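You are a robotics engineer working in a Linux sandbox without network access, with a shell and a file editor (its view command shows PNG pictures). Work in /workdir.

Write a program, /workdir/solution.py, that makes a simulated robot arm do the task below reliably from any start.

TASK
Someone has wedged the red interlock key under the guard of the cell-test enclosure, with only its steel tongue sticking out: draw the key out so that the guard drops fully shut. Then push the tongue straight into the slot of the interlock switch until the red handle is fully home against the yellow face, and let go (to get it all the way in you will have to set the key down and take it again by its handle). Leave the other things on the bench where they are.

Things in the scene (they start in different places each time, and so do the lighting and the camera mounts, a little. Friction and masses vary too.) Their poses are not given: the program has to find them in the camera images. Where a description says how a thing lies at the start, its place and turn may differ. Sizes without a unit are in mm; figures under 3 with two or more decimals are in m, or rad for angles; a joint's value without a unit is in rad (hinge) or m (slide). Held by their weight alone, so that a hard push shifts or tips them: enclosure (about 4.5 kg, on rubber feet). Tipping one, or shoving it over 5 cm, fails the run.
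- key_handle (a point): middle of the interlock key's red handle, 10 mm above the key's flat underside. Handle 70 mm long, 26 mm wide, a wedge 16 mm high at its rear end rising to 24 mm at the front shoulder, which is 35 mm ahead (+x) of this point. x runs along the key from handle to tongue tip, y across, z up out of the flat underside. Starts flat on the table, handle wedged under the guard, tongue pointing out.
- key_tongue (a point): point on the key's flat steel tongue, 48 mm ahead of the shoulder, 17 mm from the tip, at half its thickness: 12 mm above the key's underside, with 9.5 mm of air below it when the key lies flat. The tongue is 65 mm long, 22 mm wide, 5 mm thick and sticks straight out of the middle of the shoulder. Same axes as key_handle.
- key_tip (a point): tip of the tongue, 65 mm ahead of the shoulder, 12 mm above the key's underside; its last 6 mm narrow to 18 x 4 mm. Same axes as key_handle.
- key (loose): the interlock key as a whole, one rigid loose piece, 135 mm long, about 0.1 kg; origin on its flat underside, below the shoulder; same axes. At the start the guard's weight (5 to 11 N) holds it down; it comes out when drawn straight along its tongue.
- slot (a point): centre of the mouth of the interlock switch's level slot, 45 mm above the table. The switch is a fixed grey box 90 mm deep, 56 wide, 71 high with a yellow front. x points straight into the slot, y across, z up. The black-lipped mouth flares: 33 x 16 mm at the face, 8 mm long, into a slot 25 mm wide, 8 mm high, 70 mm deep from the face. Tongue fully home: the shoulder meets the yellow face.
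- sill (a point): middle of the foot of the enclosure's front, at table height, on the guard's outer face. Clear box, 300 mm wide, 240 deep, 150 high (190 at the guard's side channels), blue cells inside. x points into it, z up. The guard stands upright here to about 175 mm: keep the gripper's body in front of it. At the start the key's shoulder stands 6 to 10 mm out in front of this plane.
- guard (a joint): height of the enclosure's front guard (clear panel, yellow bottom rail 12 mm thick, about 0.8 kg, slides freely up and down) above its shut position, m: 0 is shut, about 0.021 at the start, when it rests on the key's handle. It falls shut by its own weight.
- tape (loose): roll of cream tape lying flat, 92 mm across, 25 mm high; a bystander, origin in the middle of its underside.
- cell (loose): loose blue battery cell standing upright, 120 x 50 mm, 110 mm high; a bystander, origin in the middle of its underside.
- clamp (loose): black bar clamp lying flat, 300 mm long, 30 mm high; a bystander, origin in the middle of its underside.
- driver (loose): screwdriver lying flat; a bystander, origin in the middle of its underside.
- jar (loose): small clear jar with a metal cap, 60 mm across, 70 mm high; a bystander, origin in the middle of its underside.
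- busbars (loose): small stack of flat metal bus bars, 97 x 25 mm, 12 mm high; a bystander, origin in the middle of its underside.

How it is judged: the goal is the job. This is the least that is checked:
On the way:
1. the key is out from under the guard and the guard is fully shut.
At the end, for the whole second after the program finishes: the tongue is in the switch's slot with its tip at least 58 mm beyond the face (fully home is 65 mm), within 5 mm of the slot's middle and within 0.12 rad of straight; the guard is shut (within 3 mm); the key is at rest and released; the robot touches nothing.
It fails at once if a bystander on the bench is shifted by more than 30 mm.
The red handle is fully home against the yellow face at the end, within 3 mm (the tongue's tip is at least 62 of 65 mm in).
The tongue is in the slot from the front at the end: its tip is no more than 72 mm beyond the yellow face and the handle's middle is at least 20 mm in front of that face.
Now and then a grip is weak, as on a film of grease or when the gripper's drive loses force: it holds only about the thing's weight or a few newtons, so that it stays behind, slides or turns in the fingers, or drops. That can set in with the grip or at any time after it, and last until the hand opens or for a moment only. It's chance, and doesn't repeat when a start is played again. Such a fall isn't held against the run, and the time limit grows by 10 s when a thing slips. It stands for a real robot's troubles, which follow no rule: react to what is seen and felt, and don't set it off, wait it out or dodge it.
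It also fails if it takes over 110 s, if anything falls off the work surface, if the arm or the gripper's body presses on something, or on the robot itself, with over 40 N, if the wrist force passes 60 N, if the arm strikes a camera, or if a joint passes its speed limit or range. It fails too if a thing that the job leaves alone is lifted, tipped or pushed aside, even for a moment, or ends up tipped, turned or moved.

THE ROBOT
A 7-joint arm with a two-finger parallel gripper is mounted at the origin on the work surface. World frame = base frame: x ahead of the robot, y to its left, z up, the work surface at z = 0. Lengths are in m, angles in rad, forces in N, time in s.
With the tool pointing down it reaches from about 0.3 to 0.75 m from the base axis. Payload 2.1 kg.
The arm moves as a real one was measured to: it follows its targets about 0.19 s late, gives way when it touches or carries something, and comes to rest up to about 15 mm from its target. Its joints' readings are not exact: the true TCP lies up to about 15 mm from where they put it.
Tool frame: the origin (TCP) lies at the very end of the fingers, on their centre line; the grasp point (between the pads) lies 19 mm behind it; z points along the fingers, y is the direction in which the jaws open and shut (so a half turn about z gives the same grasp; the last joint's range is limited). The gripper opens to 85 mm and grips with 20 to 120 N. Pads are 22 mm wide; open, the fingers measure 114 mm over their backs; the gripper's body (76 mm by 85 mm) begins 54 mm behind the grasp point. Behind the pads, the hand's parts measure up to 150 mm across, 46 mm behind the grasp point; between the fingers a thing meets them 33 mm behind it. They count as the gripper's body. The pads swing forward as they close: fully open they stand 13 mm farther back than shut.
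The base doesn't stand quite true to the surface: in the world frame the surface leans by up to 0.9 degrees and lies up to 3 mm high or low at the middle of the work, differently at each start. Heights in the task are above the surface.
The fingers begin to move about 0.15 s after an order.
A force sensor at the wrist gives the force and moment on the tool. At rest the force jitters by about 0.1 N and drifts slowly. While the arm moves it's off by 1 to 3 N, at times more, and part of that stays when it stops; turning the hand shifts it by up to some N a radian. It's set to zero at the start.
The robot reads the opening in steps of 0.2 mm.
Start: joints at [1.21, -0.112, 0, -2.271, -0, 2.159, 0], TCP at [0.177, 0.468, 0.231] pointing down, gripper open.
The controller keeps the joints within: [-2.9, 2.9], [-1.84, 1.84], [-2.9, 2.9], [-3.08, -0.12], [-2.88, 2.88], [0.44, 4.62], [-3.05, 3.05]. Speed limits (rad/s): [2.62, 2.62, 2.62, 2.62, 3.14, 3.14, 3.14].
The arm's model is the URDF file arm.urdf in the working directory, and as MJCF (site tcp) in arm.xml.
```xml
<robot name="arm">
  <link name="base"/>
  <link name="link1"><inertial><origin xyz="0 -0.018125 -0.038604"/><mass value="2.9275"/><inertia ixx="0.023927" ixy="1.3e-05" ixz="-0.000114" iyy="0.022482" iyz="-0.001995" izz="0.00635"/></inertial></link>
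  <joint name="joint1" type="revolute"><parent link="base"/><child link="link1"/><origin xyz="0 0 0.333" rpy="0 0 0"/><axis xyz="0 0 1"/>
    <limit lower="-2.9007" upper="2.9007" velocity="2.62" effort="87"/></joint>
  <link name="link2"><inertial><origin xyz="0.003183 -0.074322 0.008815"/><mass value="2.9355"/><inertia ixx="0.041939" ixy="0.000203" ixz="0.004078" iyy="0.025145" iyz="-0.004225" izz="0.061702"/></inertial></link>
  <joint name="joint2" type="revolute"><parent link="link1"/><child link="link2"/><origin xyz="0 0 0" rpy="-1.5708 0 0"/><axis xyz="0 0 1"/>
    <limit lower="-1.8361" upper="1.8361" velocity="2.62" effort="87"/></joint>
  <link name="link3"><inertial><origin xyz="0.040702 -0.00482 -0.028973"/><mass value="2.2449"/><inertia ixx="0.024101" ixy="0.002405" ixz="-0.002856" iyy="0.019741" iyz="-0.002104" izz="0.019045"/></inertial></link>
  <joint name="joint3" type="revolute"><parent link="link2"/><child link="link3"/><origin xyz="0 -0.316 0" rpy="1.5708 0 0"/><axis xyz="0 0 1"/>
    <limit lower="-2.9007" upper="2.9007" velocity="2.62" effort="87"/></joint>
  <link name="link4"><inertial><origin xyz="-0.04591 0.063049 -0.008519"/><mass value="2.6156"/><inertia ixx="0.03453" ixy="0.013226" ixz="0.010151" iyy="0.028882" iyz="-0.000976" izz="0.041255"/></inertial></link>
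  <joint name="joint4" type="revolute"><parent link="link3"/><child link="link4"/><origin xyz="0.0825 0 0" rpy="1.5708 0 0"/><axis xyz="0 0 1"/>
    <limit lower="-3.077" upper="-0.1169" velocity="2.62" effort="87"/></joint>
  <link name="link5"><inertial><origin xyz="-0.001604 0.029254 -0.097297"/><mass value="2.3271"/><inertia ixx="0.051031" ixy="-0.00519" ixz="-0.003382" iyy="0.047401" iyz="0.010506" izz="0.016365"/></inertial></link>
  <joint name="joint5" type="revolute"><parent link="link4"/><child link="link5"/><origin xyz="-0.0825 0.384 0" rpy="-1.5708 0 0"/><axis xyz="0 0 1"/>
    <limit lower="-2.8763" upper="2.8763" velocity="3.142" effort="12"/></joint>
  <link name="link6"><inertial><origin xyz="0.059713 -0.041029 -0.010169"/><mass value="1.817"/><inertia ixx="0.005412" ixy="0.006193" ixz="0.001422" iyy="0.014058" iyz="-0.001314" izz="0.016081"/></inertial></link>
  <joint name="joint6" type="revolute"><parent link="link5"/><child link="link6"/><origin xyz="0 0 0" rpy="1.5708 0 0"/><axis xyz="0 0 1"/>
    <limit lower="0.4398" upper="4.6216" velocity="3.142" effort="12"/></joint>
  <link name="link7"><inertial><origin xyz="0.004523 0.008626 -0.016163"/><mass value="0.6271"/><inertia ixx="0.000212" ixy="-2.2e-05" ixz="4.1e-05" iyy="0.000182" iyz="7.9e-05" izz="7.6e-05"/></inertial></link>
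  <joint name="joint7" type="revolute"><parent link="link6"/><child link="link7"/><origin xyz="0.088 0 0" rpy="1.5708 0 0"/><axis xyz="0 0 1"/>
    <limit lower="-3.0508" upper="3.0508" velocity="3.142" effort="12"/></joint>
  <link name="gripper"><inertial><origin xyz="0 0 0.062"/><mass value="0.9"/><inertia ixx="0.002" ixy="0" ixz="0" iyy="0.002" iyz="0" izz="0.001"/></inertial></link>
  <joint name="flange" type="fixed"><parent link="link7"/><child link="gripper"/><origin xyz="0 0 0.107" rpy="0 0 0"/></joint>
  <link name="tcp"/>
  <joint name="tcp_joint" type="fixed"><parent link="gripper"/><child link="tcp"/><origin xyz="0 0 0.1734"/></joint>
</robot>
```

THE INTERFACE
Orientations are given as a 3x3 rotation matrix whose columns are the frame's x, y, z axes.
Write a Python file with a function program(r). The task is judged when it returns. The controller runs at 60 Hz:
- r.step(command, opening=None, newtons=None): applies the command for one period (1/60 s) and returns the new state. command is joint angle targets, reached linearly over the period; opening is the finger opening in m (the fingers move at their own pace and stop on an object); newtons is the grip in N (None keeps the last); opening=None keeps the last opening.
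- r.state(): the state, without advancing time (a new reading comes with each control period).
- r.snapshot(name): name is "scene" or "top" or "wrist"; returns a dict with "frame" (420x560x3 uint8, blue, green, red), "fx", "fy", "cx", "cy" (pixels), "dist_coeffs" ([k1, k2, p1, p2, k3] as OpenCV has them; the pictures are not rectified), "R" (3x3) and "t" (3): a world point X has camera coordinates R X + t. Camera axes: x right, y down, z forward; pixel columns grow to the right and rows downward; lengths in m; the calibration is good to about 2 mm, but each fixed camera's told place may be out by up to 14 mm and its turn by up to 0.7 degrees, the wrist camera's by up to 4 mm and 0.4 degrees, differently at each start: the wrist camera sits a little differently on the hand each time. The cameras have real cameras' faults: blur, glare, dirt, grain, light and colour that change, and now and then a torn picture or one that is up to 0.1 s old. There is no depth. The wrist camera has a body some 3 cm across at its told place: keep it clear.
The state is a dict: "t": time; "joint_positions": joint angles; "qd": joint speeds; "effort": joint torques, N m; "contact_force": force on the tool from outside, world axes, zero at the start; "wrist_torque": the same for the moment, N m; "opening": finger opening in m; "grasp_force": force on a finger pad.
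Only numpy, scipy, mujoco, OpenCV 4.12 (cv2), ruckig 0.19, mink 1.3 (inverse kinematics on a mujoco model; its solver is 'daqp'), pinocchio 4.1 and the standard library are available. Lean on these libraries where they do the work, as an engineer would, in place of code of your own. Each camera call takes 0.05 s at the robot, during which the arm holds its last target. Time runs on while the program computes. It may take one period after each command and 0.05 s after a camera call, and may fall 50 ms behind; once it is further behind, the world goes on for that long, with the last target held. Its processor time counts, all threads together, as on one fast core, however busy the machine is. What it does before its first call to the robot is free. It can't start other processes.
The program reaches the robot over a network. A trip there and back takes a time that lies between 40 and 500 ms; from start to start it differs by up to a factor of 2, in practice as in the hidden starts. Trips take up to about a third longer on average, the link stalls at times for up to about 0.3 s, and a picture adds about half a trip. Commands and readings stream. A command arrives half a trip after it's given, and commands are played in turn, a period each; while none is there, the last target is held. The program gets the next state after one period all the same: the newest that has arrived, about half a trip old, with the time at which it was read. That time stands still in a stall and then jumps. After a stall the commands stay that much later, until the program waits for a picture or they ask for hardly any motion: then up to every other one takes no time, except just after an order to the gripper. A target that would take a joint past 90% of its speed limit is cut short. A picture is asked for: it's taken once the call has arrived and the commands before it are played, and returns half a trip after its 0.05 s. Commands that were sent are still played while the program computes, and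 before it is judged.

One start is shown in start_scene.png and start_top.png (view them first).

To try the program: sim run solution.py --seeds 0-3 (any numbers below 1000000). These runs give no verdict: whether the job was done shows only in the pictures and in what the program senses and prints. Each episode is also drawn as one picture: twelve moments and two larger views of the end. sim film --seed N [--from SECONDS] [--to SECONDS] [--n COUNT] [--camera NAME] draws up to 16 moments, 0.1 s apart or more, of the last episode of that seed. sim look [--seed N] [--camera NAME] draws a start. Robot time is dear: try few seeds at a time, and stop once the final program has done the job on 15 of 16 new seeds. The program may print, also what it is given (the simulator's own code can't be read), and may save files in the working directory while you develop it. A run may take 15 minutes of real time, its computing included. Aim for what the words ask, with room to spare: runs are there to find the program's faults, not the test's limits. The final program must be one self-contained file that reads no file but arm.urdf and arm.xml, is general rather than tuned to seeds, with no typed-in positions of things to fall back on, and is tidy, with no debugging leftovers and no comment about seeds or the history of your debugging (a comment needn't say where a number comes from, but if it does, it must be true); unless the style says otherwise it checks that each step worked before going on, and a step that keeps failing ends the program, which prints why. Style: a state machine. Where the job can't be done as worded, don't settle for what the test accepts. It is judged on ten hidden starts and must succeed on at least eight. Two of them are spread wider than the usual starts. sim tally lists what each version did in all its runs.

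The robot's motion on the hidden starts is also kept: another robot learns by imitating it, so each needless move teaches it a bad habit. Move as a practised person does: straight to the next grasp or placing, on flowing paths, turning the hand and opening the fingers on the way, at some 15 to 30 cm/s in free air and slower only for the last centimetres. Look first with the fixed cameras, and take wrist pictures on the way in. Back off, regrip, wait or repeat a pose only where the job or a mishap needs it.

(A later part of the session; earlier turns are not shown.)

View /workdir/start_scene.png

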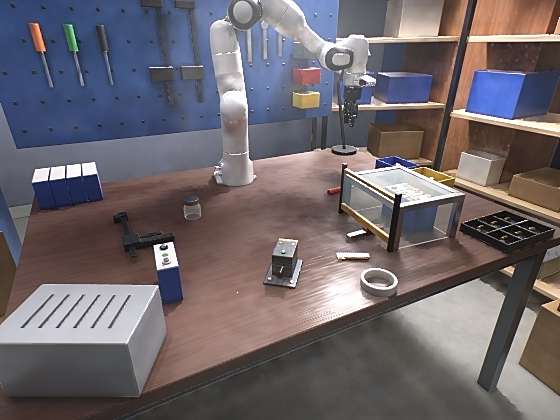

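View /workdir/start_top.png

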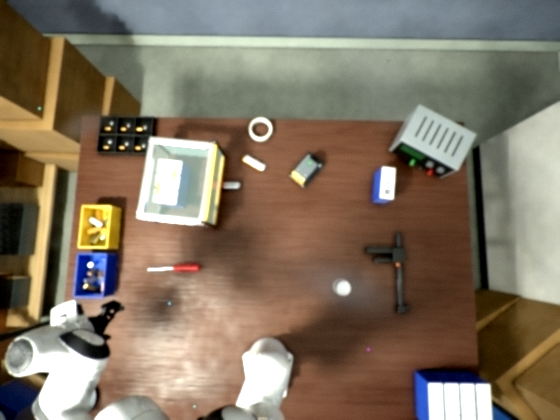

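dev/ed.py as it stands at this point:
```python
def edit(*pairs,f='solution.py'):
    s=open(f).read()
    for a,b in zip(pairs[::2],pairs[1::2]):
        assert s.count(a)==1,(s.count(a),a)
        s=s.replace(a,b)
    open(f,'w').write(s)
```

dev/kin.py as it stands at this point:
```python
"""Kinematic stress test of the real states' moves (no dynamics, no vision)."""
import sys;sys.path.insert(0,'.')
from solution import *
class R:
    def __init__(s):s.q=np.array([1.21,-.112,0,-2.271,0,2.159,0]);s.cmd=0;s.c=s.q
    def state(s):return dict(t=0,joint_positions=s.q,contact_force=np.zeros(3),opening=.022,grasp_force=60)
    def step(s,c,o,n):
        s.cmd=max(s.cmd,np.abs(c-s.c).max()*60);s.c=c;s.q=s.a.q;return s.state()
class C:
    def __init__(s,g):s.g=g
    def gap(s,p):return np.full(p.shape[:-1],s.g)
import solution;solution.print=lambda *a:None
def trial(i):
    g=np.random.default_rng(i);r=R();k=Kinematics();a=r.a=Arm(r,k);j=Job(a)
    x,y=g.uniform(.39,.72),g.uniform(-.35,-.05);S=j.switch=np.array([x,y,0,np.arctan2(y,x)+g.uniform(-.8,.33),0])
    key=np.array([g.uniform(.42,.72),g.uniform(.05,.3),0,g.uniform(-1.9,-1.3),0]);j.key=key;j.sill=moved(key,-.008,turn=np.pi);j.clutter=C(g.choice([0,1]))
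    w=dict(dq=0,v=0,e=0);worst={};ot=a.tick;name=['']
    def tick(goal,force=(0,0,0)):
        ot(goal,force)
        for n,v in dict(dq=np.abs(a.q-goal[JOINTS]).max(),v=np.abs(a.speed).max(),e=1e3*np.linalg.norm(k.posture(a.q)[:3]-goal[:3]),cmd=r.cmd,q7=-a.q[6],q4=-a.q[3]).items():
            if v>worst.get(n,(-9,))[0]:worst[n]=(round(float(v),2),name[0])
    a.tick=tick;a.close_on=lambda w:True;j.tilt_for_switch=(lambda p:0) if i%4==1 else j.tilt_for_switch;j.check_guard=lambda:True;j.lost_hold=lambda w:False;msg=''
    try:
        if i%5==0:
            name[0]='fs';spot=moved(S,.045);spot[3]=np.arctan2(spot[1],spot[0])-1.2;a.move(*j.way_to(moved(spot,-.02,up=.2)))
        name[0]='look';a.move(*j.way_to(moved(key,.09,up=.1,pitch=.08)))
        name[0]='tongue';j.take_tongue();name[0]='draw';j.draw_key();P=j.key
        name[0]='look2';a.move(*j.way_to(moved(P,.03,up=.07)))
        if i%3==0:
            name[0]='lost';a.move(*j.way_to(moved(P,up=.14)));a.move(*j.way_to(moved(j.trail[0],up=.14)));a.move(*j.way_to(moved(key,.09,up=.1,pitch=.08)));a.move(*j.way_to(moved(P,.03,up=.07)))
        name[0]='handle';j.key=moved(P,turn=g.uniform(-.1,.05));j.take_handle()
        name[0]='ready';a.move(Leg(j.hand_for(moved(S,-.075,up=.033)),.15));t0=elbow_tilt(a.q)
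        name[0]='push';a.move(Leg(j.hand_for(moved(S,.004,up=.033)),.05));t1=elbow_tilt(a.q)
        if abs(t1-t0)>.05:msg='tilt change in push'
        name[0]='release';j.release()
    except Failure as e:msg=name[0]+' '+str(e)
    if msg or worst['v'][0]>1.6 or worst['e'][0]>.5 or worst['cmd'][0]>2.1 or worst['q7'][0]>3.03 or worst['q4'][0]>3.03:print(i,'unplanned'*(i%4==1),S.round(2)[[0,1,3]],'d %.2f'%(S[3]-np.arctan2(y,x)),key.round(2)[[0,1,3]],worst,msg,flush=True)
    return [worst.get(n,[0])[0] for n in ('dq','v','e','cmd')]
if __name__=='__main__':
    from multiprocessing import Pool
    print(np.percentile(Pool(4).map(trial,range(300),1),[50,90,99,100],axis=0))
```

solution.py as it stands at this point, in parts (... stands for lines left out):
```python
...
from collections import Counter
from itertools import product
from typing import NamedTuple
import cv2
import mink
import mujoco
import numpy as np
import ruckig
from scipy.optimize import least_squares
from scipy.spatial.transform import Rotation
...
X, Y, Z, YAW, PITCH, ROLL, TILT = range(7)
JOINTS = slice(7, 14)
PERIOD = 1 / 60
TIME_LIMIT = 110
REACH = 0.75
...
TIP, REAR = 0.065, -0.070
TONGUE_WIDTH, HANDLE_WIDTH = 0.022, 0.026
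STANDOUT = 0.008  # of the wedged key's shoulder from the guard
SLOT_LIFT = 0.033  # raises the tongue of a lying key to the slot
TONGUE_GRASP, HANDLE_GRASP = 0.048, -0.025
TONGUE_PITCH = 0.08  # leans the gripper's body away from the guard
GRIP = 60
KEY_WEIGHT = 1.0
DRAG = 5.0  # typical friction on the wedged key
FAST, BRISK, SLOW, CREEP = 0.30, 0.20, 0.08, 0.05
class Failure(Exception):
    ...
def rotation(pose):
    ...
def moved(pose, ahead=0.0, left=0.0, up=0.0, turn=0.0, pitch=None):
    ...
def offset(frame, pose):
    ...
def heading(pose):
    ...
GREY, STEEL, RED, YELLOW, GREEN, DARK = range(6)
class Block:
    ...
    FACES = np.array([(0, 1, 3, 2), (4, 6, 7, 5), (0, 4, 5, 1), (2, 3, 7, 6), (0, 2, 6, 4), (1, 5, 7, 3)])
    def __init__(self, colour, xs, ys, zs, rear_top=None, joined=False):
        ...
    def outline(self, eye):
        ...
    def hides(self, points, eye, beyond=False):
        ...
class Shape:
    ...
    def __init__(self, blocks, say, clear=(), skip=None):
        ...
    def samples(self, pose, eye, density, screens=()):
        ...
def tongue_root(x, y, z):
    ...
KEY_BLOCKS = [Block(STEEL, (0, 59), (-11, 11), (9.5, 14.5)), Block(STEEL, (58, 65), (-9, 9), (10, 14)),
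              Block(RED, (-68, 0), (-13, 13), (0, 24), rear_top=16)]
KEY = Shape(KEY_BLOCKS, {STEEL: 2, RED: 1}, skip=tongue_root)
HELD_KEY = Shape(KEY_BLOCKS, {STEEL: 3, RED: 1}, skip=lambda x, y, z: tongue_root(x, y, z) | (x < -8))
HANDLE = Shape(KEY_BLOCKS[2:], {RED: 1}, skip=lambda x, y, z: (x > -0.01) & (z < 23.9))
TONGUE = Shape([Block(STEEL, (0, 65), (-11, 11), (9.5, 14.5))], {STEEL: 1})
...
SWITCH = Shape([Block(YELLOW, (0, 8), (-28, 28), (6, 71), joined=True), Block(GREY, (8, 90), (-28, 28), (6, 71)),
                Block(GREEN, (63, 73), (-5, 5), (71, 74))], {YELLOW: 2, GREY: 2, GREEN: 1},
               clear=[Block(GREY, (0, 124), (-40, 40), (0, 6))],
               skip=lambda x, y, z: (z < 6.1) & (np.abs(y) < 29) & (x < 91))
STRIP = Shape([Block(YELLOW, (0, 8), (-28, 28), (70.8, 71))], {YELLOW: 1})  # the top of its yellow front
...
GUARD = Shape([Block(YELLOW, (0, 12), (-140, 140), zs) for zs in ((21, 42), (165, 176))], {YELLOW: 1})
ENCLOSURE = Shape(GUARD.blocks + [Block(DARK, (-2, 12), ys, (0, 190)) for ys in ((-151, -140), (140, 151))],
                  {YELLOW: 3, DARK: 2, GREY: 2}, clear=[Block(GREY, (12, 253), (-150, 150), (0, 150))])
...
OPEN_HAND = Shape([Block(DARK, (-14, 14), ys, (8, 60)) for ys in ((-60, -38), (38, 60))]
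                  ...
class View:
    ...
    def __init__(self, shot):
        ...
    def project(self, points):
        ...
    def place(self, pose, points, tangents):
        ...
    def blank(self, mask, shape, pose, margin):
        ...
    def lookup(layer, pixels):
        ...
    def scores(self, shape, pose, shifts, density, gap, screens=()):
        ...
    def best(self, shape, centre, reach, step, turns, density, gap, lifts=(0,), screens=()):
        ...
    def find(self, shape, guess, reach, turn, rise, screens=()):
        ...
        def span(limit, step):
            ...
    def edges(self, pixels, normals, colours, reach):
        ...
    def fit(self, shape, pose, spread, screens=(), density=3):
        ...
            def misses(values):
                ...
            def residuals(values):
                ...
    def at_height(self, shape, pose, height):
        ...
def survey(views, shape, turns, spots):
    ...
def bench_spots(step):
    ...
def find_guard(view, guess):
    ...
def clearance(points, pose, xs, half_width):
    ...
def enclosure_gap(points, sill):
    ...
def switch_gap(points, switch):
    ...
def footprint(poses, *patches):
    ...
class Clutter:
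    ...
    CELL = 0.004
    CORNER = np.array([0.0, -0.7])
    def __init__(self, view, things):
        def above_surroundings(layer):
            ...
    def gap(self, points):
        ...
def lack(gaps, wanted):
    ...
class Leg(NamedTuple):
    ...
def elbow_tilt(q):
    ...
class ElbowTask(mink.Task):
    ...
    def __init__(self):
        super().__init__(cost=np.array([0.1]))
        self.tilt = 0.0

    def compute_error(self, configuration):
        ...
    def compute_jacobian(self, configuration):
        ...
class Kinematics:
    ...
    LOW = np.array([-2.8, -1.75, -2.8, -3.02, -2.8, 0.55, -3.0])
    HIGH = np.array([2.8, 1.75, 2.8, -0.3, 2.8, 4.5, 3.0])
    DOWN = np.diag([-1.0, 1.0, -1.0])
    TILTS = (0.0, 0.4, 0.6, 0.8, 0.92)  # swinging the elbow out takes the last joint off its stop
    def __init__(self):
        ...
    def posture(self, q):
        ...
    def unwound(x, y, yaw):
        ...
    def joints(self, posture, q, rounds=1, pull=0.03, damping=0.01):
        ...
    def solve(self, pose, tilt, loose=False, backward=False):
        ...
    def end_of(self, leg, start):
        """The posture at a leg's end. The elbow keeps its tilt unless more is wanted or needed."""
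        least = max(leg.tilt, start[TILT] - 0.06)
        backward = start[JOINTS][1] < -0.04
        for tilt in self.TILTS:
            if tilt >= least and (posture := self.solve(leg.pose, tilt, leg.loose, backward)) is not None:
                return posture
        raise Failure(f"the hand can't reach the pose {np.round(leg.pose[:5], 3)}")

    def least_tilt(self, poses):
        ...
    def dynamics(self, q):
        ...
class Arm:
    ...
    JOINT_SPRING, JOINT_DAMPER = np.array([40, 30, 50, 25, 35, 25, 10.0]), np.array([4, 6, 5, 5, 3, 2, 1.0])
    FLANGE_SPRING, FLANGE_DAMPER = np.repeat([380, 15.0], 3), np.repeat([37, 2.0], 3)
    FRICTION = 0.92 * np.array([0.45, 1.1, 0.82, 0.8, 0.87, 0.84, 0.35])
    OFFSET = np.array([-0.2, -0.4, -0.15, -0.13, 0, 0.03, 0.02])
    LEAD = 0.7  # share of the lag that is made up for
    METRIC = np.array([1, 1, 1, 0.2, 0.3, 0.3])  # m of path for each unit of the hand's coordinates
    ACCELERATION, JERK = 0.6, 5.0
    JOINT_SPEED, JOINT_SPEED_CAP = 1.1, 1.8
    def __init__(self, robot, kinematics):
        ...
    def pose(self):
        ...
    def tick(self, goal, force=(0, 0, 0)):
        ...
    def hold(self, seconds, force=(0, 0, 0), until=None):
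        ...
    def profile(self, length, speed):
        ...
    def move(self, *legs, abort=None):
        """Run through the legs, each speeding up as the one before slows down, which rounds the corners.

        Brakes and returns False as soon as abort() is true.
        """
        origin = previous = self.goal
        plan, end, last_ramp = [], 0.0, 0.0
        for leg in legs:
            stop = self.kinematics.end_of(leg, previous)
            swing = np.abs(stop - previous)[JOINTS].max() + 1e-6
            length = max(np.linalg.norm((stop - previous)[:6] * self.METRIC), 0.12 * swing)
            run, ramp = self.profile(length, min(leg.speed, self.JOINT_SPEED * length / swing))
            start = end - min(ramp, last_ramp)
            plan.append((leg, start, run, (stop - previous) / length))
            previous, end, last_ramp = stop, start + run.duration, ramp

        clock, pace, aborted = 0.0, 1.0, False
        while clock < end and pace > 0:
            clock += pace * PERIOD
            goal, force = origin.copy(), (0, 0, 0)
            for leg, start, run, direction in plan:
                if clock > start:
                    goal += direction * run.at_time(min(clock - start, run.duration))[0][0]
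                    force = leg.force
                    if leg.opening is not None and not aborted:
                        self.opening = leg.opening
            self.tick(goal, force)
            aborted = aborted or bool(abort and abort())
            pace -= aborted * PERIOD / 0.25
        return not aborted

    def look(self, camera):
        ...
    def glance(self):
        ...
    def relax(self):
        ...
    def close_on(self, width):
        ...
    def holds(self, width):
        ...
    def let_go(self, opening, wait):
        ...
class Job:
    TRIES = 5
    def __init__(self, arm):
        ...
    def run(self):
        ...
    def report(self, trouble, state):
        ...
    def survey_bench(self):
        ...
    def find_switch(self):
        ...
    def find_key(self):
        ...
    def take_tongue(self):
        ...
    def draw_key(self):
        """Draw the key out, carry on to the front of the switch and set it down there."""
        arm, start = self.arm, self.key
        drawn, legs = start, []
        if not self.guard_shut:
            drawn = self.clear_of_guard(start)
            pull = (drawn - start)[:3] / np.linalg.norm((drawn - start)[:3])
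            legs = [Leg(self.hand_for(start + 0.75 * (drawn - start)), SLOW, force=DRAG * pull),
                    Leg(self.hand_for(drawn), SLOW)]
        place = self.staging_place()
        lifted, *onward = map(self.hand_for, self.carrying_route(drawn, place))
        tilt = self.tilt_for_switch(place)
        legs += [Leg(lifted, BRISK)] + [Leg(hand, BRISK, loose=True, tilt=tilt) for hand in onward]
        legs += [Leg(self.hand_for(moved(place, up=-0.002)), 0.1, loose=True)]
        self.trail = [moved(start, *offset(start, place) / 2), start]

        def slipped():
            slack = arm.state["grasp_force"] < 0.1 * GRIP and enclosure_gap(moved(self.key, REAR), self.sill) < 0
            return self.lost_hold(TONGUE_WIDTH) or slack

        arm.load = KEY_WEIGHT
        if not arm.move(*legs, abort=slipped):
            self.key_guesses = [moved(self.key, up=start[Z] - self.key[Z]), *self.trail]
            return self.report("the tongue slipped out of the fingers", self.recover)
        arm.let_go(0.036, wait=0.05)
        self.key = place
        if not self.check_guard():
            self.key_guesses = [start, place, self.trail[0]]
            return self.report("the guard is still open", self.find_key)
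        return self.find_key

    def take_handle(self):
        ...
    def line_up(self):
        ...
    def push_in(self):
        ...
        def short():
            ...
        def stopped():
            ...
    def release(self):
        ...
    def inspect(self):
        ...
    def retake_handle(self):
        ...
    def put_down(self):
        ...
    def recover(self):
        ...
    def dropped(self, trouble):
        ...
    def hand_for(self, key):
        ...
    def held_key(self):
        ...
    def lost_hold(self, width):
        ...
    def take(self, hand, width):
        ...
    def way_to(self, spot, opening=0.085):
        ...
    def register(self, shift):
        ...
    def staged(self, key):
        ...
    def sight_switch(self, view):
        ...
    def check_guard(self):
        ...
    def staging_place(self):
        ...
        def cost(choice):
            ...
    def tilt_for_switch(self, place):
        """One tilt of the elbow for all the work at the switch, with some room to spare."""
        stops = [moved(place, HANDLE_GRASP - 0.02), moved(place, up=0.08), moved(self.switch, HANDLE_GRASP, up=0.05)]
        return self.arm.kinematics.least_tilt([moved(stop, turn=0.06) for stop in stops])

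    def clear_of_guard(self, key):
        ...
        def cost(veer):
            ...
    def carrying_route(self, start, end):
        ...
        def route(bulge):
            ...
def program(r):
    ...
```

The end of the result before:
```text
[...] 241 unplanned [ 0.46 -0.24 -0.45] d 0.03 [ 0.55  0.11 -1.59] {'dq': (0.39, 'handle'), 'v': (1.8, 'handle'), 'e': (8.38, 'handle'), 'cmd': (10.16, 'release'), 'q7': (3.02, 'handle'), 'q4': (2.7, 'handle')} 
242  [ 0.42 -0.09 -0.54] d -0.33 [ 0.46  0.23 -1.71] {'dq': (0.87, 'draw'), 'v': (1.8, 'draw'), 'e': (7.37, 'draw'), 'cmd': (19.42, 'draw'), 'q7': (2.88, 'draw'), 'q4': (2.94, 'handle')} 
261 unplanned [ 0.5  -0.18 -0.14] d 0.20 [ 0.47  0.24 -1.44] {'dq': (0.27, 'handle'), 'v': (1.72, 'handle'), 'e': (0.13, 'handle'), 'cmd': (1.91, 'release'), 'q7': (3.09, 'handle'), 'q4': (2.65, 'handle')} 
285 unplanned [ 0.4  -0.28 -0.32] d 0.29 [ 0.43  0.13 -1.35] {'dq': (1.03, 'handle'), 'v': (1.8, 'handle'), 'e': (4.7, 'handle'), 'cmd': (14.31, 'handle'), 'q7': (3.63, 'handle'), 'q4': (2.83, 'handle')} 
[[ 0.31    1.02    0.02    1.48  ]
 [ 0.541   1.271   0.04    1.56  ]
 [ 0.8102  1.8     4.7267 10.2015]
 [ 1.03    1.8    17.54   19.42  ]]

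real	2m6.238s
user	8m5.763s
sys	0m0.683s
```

```bash
cd /workdir && cat > dev/kin2.py <<'EOF'
import sys;sys.path.insert(0,'dev');import kin,solution,numpy as np
np.set_printoptions(precision=2,suppress=True,linewidth=200)
L=[];ot=solution.Arm.tick
def t(s,g,f=(0,0,0)):ot(s,g,f);L.append((g.copy(),s.q.copy(),np.abs(s.speed).max()))
solution.Arm.tick=t
for i in sys.argv[1:]:
    L.clear();kin.trial(int(i));k=np.argmax([l[2]>1.79 for l in L])
    for g,q,v in L[k-60:k+60:6]:print(g[:7],g[7:],q,round(v,1))
EOF
python dev/kin2.py 242 61
```

```text
242  [ 0.42 -0.09 -0.54] d -0.33 [ 0.46  0.23 -1.71] {'dq': (0.87, 'draw'), 'v': (1.8, 'draw'), 'e': (7.37, 'draw'), 'cmd': (19.42, 'draw'), 'q7': (2.88, 'draw'), 'q4': (2.94, 'handle')} 
[ 0.4   0.01  0.05 -1.06  0.08 -0.    0.22] [-0.95  0.28  0.87 -2.65 -0.31  2.6  -1.88] [-1.04  0.04  1.04 -2.69  0.09  2.67 -2.16] 1.2
[ 0.4   0.    0.05 -1.    0.08 -0.    0.24] [-1.06  0.29  0.96 -2.66 -0.36  2.59 -1.93] [-1.16  0.03  1.14 -2.7   0.09  2.67 -2.24] 1.2
[ 0.39 -0.01  0.05 -0.93  0.08 -0.    0.27] [-1.17  0.31  1.04 -2.67 -0.4   2.58 -1.98] [-1.28  0.02  1.24 -2.71  0.1   2.66 -2.33] 1.2
[ 0.39 -0.01  0.05 -0.87  0.08 -0.    0.29] [-1.28  0.32  1.12 -2.67 -0.45  2.57 -2.03] [-1.38  0.    1.32 -2.71  0.12  2.66 -2.43] 1.0
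[ 0.38 -0.02  0.05 -0.81  0.08 -0.    0.31] [-1.39  0.34  1.2  -2.68 -0.5   2.55 -2.08] [-1.4  -0.02  1.33 -2.72  0.15  2.65 -2.54] 1.1
[ 0.38 -0.03  0.05 -0.74  0.08 -0.    0.33] [-1.5   0.36  1.29 -2.69 -0.54  2.54 -2.13] [-1.35 -0.04  1.27 -2.72  0.17  2.64 -2.63] 0.9
[ 0.38 -0.04  0.05 -0.68  0.08 -0.    0.35] [-1.61  0.37  1.37 -2.69 -0.59  2.53 -2.18] [-1.32 -0.05  1.22 -2.73  0.18  2.64 -2.72] 0.9
[ 0.37 -0.05  0.05 -0.62  0.08 -0.    0.37] [-1.72  0.39  1.45 -2.7  -0.64  2.52 -2.22] [-1.3  -0.06  1.19 -2.74  0.19  2.64 -2.81] 0.8
[ 0.37 -0.05  0.05 -0.57  0.08 -0.    0.39] [-1.81  0.4   1.51 -2.7  -0.68  2.51 -2.26] [-1.29 -0.06  1.16 -2.74  0.19  2.64 -2.87] 0.4
[ 0.37 -0.06  0.05 -0.54  0.08 -0.    0.4 ] [-1.83  0.41  1.52 -2.7  -0.71  2.52 -2.27] [-1.29 -0.04  1.14 -2.75  0.14  2.65 -2.88] 0.7
[ 0.37 -0.06  0.04 -0.54  0.08 -0.    0.4 ] [-1.78  0.42  1.46 -2.7  -0.74  2.53 -2.26] [-1.39  0.03  1.21 -2.75  0.01  2.68 -2.79] 1.8
[ 0.37 -0.06  0.03 -0.54  0.08 -0.    0.4 ] [-1.71  0.43  1.37 -2.69 -0.78  2.55 -2.23] [-1.5   0.16  1.26 -2.74 -0.17  2.7  -2.61] 1.8
[ 0.37 -0.06  0.02 -0.54  0.08 -0.    0.4 ] [-1.63  0.44  1.29 -2.69 -0.82  2.58 -2.21] [-1.44  0.23  1.16 -2.73 -0.35  2.7  -2.46] 1.8
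[ 0.37 -0.06  0.01 -0.54  0.08 -0.    0.4 ] [-1.57  0.45  1.21 -2.68 -0.85  2.6  -2.19] [-1.41  0.3   1.1  -2.71 -0.53  2.7  -2.36] 1.8
[ 0.37 -0.06  0.   -0.54  0.08 -0.    0.4 ] [-1.53  0.45  1.17 -2.68 -0.87  2.61 -2.18] [-1.44  0.36  1.11 -2.69 -0.71  2.67 -2.27] 1.8
[ 0.37 -0.06  0.   -0.54  0.08 -0.    0.4 ] [-1.53  0.45  1.17 -2.68 -0.87  2.61 -2.17] [-1.5   0.42  1.15 -2.68 -0.83  2.63 -2.2 ] 0.6
[ 0.37 -0.06  0.   -0.54  0.08 -0.    0.4 ] [-1.53  0.45  1.17 -2.68 -0.87  2.61 -2.18] [-1.52  0.44  1.16 -2.68 -0.86  2.61 -2.18] 0.2
[ 0.37 -0.06  0.01 -0.54  0.08 -0.    0.4 ] [-1.55  0.45  1.19 -2.68 -0.86  2.6  -2.18] [-1.54  0.44  1.19 -2.68 -0.86  2.6  -2.18] 0.4
[ 0.37 -0.06  0.01 -0.54  0.08 -0.    0.4 ] [-1.61  0.44  1.26 -2.68 -0.83  2.58 -2.2 ] [-1.6   0.44  1.26 -2.69 -0.83  2.59 -2.2 ] 0.8
[ 0.37 -0.06  0.03 -0.54  0.08 -0.    0.4 ] [-1.69  0.43  1.36 -2.69 -0.79  2.56 -2.23] [-1.69  0.42  1.35 -2.7  -0.78  2.56 -2.23] 1.0
61 unplanned [ 0.51 -0.12 -0.27] d -0.04 [ 0.63  0.16 -1.3 ] {'dq': (0.36, 'look'), 'v': (1.8, 'handle'), 'e': (4.25, 'handle'), 'cmd': (5.24, 'release'), 'q7': (3.0, 'handle'), 'q4': (2.68, 'handle')} 
[ 0.44 -0.1   0.07 -0.36  0.   -0.    0.  ] [-0.22  0.06  0.   -2.57 -0.    2.63 -3.  ] [-0.22  0.06  0.   -2.57 -0.    2.63 -3.  ] 0.0
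[ 0.44 -0.1   0.07 -0.36  0.   -0.    0.  ] [-0.24  0.06  0.01 -2.57 -0.01  2.62 -2.99] [-0.24  0.06  0.02 -2.57 -0.    2.63 -3.  ] 0.3
[ 0.44 -0.1   0.07 -0.35  0.   -0.    0.02] [-0.3   0.08  0.07 -2.57 -0.04  2.62 -2.98] [-0.3   0.06  0.08 -2.58 -0.01  2.63 -3.  ] 0.8
[ 0.43 -0.1   0.07 -0.35  0.   -0.    0.05] [-0.4   0.1   0.16 -2.58 -0.1   2.62 -2.94] [-0.4   0.06  0.18 -2.59 -0.02  2.64 -3.  ] 1.1
[ 0.43 -0.1   0.06 -0.34  0.   -0.    0.08] [-0.51  0.13  0.26 -2.59 -0.16  2.62 -2.91] [-0.52  0.05  0.3  -2.6  -0.03  2.65 -3.  ] 1.2
[ 0.43 -0.09  0.06 -0.33  0.   -0.    0.1 ] [-0.62  0.15  0.36 -2.6  -0.23  2.62 -2.87] [-0.64  0.05  0.41 -2.61 -0.05  2.66 -3.  ] 1.2
[ 0.42 -0.09  0.06 -0.32  0.   -0.    0.13] [-0.73  0.18  0.46 -2.6  -0.29  2.61 -2.84] [-0.76  0.06  0.53 -2.63 -0.06  2.67 -3.  ] 1.2
[ 0.42 -0.09  0.06 -0.31  0.   -0.    0.16] [-0.84  0.2   0.56 -2.61 -0.35  2.61 -2.81] [-0.88  0.06  0.65 -2.64 -0.08  2.68 -2.99] 1.3
[ 0.41 -0.09  0.05 -0.3   0.   -0.    0.19] [-0.95  0.23  0.66 -2.62 -0.41  2.61 -2.77] [-1.01  0.06  0.78 -2.65 -0.1   2.69 -2.99] 1.4
[ 0.41 -0.09  0.05 -0.29  0.   -0.    0.22] [-1.06  0.26  0.75 -2.63 -0.48  2.61 -2.74] [-1.16  0.07  0.91 -2.66 -0.14  2.7  -2.97] 1.5
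[ 0.41 -0.09  0.05 -0.28  0.   -0.    0.25] [-1.17  0.28  0.85 -2.64 -0.54  2.6  -2.7 ] [-1.32  0.09  1.07 -2.67 -0.2   2.71 -2.94] 1.8
[ 0.4  -0.09  0.05 -0.27  0.   -0.    0.28] [-1.28  0.31  0.95 -2.64 -0.6   2.6  -2.67] [-1.5   0.15  1.23 -2.68 -0.33  2.71 -2.85] 1.8
[ 0.4  -0.09  0.04 -0.26  0.   -0.    0.31] [-1.39  0.33  1.05 -2.65 -0.66  2.6  -2.63] [-1.64  0.23  1.32 -2.68 -0.51  2.68 -2.72] 1.8
[ 0.39 -0.09  0.04 -0.25  0.   -0.    0.33] [-1.5   0.36  1.15 -2.66 -0.73  2.6  -2.6 ] [-1.7   0.31  1.36 -2.67 -0.68  2.64 -2.62] 1.4
[ 0.39 -0.09  0.04 -0.24  0.   -0.    0.36] [-1.61  0.39  1.25 -2.67 -0.79  2.59 -2.56] [-1.73  0.37  1.37 -2.68 -0.78  2.62 -2.56] 0.8
[ 0.39 -0.08  0.04 -0.23  0.   -0.    0.39] [-1.7   0.41  1.33 -2.68 -0.84  2.59 -2.53] [-1.74  0.4   1.37 -2.68 -0.85  2.6  -2.53] 0.5
[ 0.39 -0.08  0.03 -0.23  0.    0.    0.4 ] [-1.73  0.42  1.35 -2.68 -0.88  2.6  -2.51] [-1.73  0.42  1.35 -2.68 -0.88  2.6  -2.51] 0.4
[ 0.39 -0.08  0.02 -0.23  0.    0.    0.4 ] [-1.68  0.43  1.3  -2.67 -0.91  2.61 -2.49] [-1.68  0.43  1.29 -2.67 -0.91  2.61 -2.49] 0.6
[ 0.39 -0.08  0.02 -0.23  0.    0.    0.4 ] [-1.63  0.44  1.23 -2.66 -0.95  2.62 -2.46] [-1.62  0.44  1.23 -2.66 -0.95  2.62 -2.47] 0.6
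[ 0.39 -0.08  0.01 -0.23  0.    0.    0.4 ] [-1.58  0.45  1.18 -2.66 -0.98  2.64 -2.44] [-1.58  0.45  1.17 -2.66 -0.97  2.64 -2.44] 0.4
```

```bash
cd /workdir && python - <<'EOF'
import sys;sys.path.insert(0,'dev')
from ed import edit
edit('cost=np.array([0.1])','cost=np.array([0.5])',
'''        clock, pace, aborted = 0.0, 1.0, False
        while clock < end and pace > 0:
            clock += pace * PERIOD
''','''        clock, pace, ease, aborted = 0.0, 1.0, 1.0, False
        while clock < end and pace > 0:
            # Where the joints run faster than planned, as near the shoulder's dead point, the hand eases off.
            ease = np.clip(ease + min(0.06 * (1.2 * self.JOINT_SPEED - np.abs(self.speed).max()), 0.02), 0.15, 1)
            clock += pace * ease * PERIOD
''')
EOF
time OMP_NUM_THREADS=1 python dev/kin.py | cut -c1-260
```

```text
4  [ 0.7  -0.2   0.03] d 0.30 [ 0.44  0.2  -1.67] {'dq': (0.53, 'draw'), 'v': (1.68, 'draw'), 'e': (0.05, 'draw'), 'cmd': (1.81, 'release'), 'q7': (2.91, 'push'), 'q4': (2.61, 'draw')} 
33 unplanned [ 0.54 -0.18 -0.1 ] d 0.23 [ 0.5   0.2  -1.68] {'dq': (0.34, 'handle'), 'v': (1.74, 'handle'), 'e': (0.08, 'handle'), 'cmd': (2.0, 'release'), 'q7': (3.0, 'handle'), 'q4': (2.55, 'handle')} 
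61 unplanned [ 0.51 -0.12 -0.27] d -0.04 [ 0.63  0.16 -1.3 ] {'dq': (0.69, 'handle'), 'v': (1.8, 'handle'), 'e': (1.97, 'handle'), 'cmd': (2.06, 'handle'), 'q7': (3.0, 'look2'), 'q4': (2.68, 'handle')} 
79  [ 0.69 -0.33 -0.2 ] d 0.24 [ 0.43  0.07 -1.82] {'dq': (0.8, 'draw'), 'v': (1.8, 'draw'), 'e': (25.88, 'draw'), 'cmd': (7.99, 'draw'), 'q7': (2.93, 'release'), 'q4': (2.72, 'draw')} 
94  [ 0.47 -0.11 -0.22] d 0.02 [ 0.43  0.13 -1.74] {'dq': (0.37, 'draw'), 'v': (1.8, 'draw'), 'e': (0.21, 'draw'), 'cmd': (2.07, 'release'), 'q7': (2.68, 'release'), 'q4': (2.81, 'handle')} 
109 unplanned [ 0.57 -0.1  -0.12] d 0.05 [ 0.52  0.2  -1.78] {'dq': (0.29, 'handle'), 'v': (1.69, 'handle'), 'e': (0.06, 'handle'), 'cmd': (1.93, 'release'), 'q7': (3.0, 'look2'), 'q4': (2.52, 'handle')} 
112  [ 0.43 -0.1  -0.12] d 0.10 [ 0.43  0.07 -1.6 ] {'dq': (0.54, 'draw'), 'v': (1.8, 'draw'), 'e': (2.4, 'draw'), 'cmd': (2.17, 'release'), 'q7': (2.8, 'release'), 'q4': (2.93, 'handle')} 
129 unplanned [ 0.52 -0.28 -0.28] d 0.21 [ 0.69  0.24 -1.42] {'dq': (0.37, 'look'), 'v': (1.61, 'handle'), 'e': (0.04, 'handle'), 'cmd': (1.82, 'handle'), 'q7': (3.0, 'lost'), 'q4': (2.48, 'handle')} 
165 unplanned [ 0.54 -0.18 -0.24] d 0.07 [ 0.7   0.26 -1.83] {'dq': (0.48, 'fs'), 'v': (1.73, 'handle'), 'e': (0.07, 'handle'), 'cmd': (1.99, 'release'), 'q7': (3.0, 'lost'), 'q4': (2.59, 'fs')} 
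205 unplanned [ 0.69 -0.28 -0.26] d 0.13 [ 0.48  0.15 -1.82] {'dq': (0.75, 'fs'), 'v': (1.27, 'fs'), 'e': (0.04, 'fs'), 'cmd': (1.68, 'release'), 'q7': (3.0, 'look2'), 'q4': (2.59, 'draw')} tilt change in push
209 unplanned [ 0.48 -0.17 -0.37] d -0.02 [ 0.42  0.08 -1.46] {'dq': (0.88, 'handle'), 'v': (1.8, 'handle'), 'e': (15.58, 'handle'), 'cmd': (14.68, 'handle'), 'q7': (3.0, 'handle'), 'q4': (2.72, 'handle')} 
215  [ 0.69 -0.34 -0.13] d 0.32 [ 0.68  0.18 -1.85] {'dq': (0.77, 'fs'), 'v': (1.23, 'fs'), 'e': (0.04, 'fs'), 'cmd': (1.38, 'ready'), 'q7': (2.99, 'look2'), 'q4': (2.58, 'fs')} push the hand can't reach the pose [ 0.67  -0.334  0.04  -0.129 -0.   ]
225 unplanned [ 0.59 -0.22 -0.03] d 0.33 [ 0.49  0.21 -1.36] {'dq': (0.55, 'fs'), 'v': (1.63, 'handle'), 'e': (0.03, 'fs'), 'cmd': (1.89, 'handle'), 'q7': (3.0, 'lost'), 'q4': (2.55, 'fs')} 
241 unplanned [ 0.46 -0.24 -0.45] d 0.03 [ 0.55  0.11 -1.59] {'dq': (0.76, 'handle'), 'v': (1.8, 'handle'), 'e': (1.07, 'handle'), 'cmd': (1.97, 'release'), 'q7': (3.0, 'handle'), 'q4': (2.69, 'handle')} 
242  [ 0.42 -0.09 -0.54] d -0.33 [ 0.46  0.23 -1.71] {'dq': (0.66, 'draw'), 'v': (1.69, 'draw'), 'e': (0.35, 'draw'), 'cmd': (1.82, 'release'), 'q7': (2.27, 'draw'), 'q4': (2.94, 'handle')} 
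261 unplanned [ 0.5  -0.18 -0.14] d 0.20 [ 0.47  0.24 -1.44] {'dq': (0.58, 'handle'), 'v': (1.8, 'handle'), 'e': (2.19, 'handle'), 'cmd': (2.14, 'handle'), 'q7': (3.02, 'handle'), 'q4': (2.65, 'handle')} 
265 unplanned [ 0.49 -0.32 -0.47] d 0.11 [ 0.64  0.25 -1.79] {'dq': (0.65, 'fs'), 'v': (1.61, 'handle'), 'e': (0.04, 'fs'), 'cmd': (1.81, 'release'), 'q7': (3.0, 'look2'), 'q4': (2.72, 'fs')} 
273 unplanned [ 0.45 -0.11 -0.29] d -0.05 [ 0.68  0.29 -1.41] {'dq': (0.44, 'handle'), 'v': (1.8, 'handle'), 'e': (0.63, 'handle'), 'cmd': (2.14, 'handle'), 'q7': (3.0, 'lost'), 'q4': (2.86, 'handle')} 
285 unplanned [ 0.4  -0.28 -0.32] d 0.29 [ 0.43  0.13 -1.35] {'dq': (1.14, 'handle'), 'v': (1.8, 'handle'), 'e': (92.84, 'handle'), 'cmd': (23.96, 'handle'), 'q7': (3.56, 'handle'), 'q4': (2.83, 'handle')} 
291  [ 0.45 -0.21 -0.38] d 0.04 [ 0.43  0.19 -1.87] {'dq': (0.54, 'draw'), 'v': (1.8, 'draw'), 'e': (0.35, 'draw'), 'cmd': (1.99, 'release'), 'q7': (2.77, 'lost'), 'q4': (2.76, 'handle')} 
[[3.2000e-01 1.0450e+00 2.0000e-02 1.5000e+00]
 [6.1000e-01 1.4920e+00 4.1000e-02 1.6800e+00]
 [8.1020e-01 1.8000e+00 2.5318e+00 2.2282e+00]
 [1.1400e+00 1.8000e+00 9.2840e+01 2.3960e+01]]

real	2m7.026s
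user	8m17.964s
sys	0m0.560s
```

```bash
cd /workdir && python - <<'EOF'
import sys;sys.path.insert(0,'dev')
from ed import edit
edit('''        least = max(leg.tilt, start[TILT] - 0.06)
''','''        least = max(leg.tilt, start[TILT] if start[TILT] > 0.08 else 0)
''','''        for tilt in self.TILTS:
            if tilt >= least and (posture := self.solve(leg.pose, tilt, leg.loose, backward)) is not None:
                return posture
''','''        for tilt in [least] + [tilt for tilt in self.TILTS if tilt > least]:
            posture = self.solve(leg.pose, tilt, leg.loose, backward)
            if posture is not None:
                return posture
''','[Leg(lifted, BRISK)] + [Leg(hand, BRISK, loose=True, tilt=tilt) for hand in onward]',
'[Leg(lifted, BRISK, tilt=min(tilt, 0.1))]\n        legs += [Leg(hand, BRISK, loose=True, tilt=tilt) for hand in onward]',
'moved(stop, turn=0.06)','moved(stop, turn=0.08)')
edit("(lambda p:0) if i%4==1 else","(lambda p:0) if 0 else","'unplanned'*(i%4==1),","","worst['v'][0]>1.6 or ","",f='dev/kin.py')
EOF
time OMP_NUM_THREADS=1 python dev/kin.py | cut -c1-260
```

```text
215 [ 0.69 -0.34 -0.13] d 0.32 [ 0.68  0.18 -1.85] {'dq': (0.77, 'fs'), 'v': (1.23, 'fs'), 'e': (0.04, 'fs'), 'cmd': (1.38, 'ready'), 'q7': (2.99, 'look2'), 'q4': (2.58, 'fs')} push the hand can't reach the pose [ 0.67  -0.334  0.04  -0.129 -0.   ]
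[[0.31   1.03   0.02   1.475 ]
 [0.54   1.22   0.03   1.56  ]
 [0.7703 1.4303 0.0802 1.7701]
 [0.83   1.53   0.16   1.82  ]]

real	1m59.155s
user	7m46.826s
sys	0m0.646s
```

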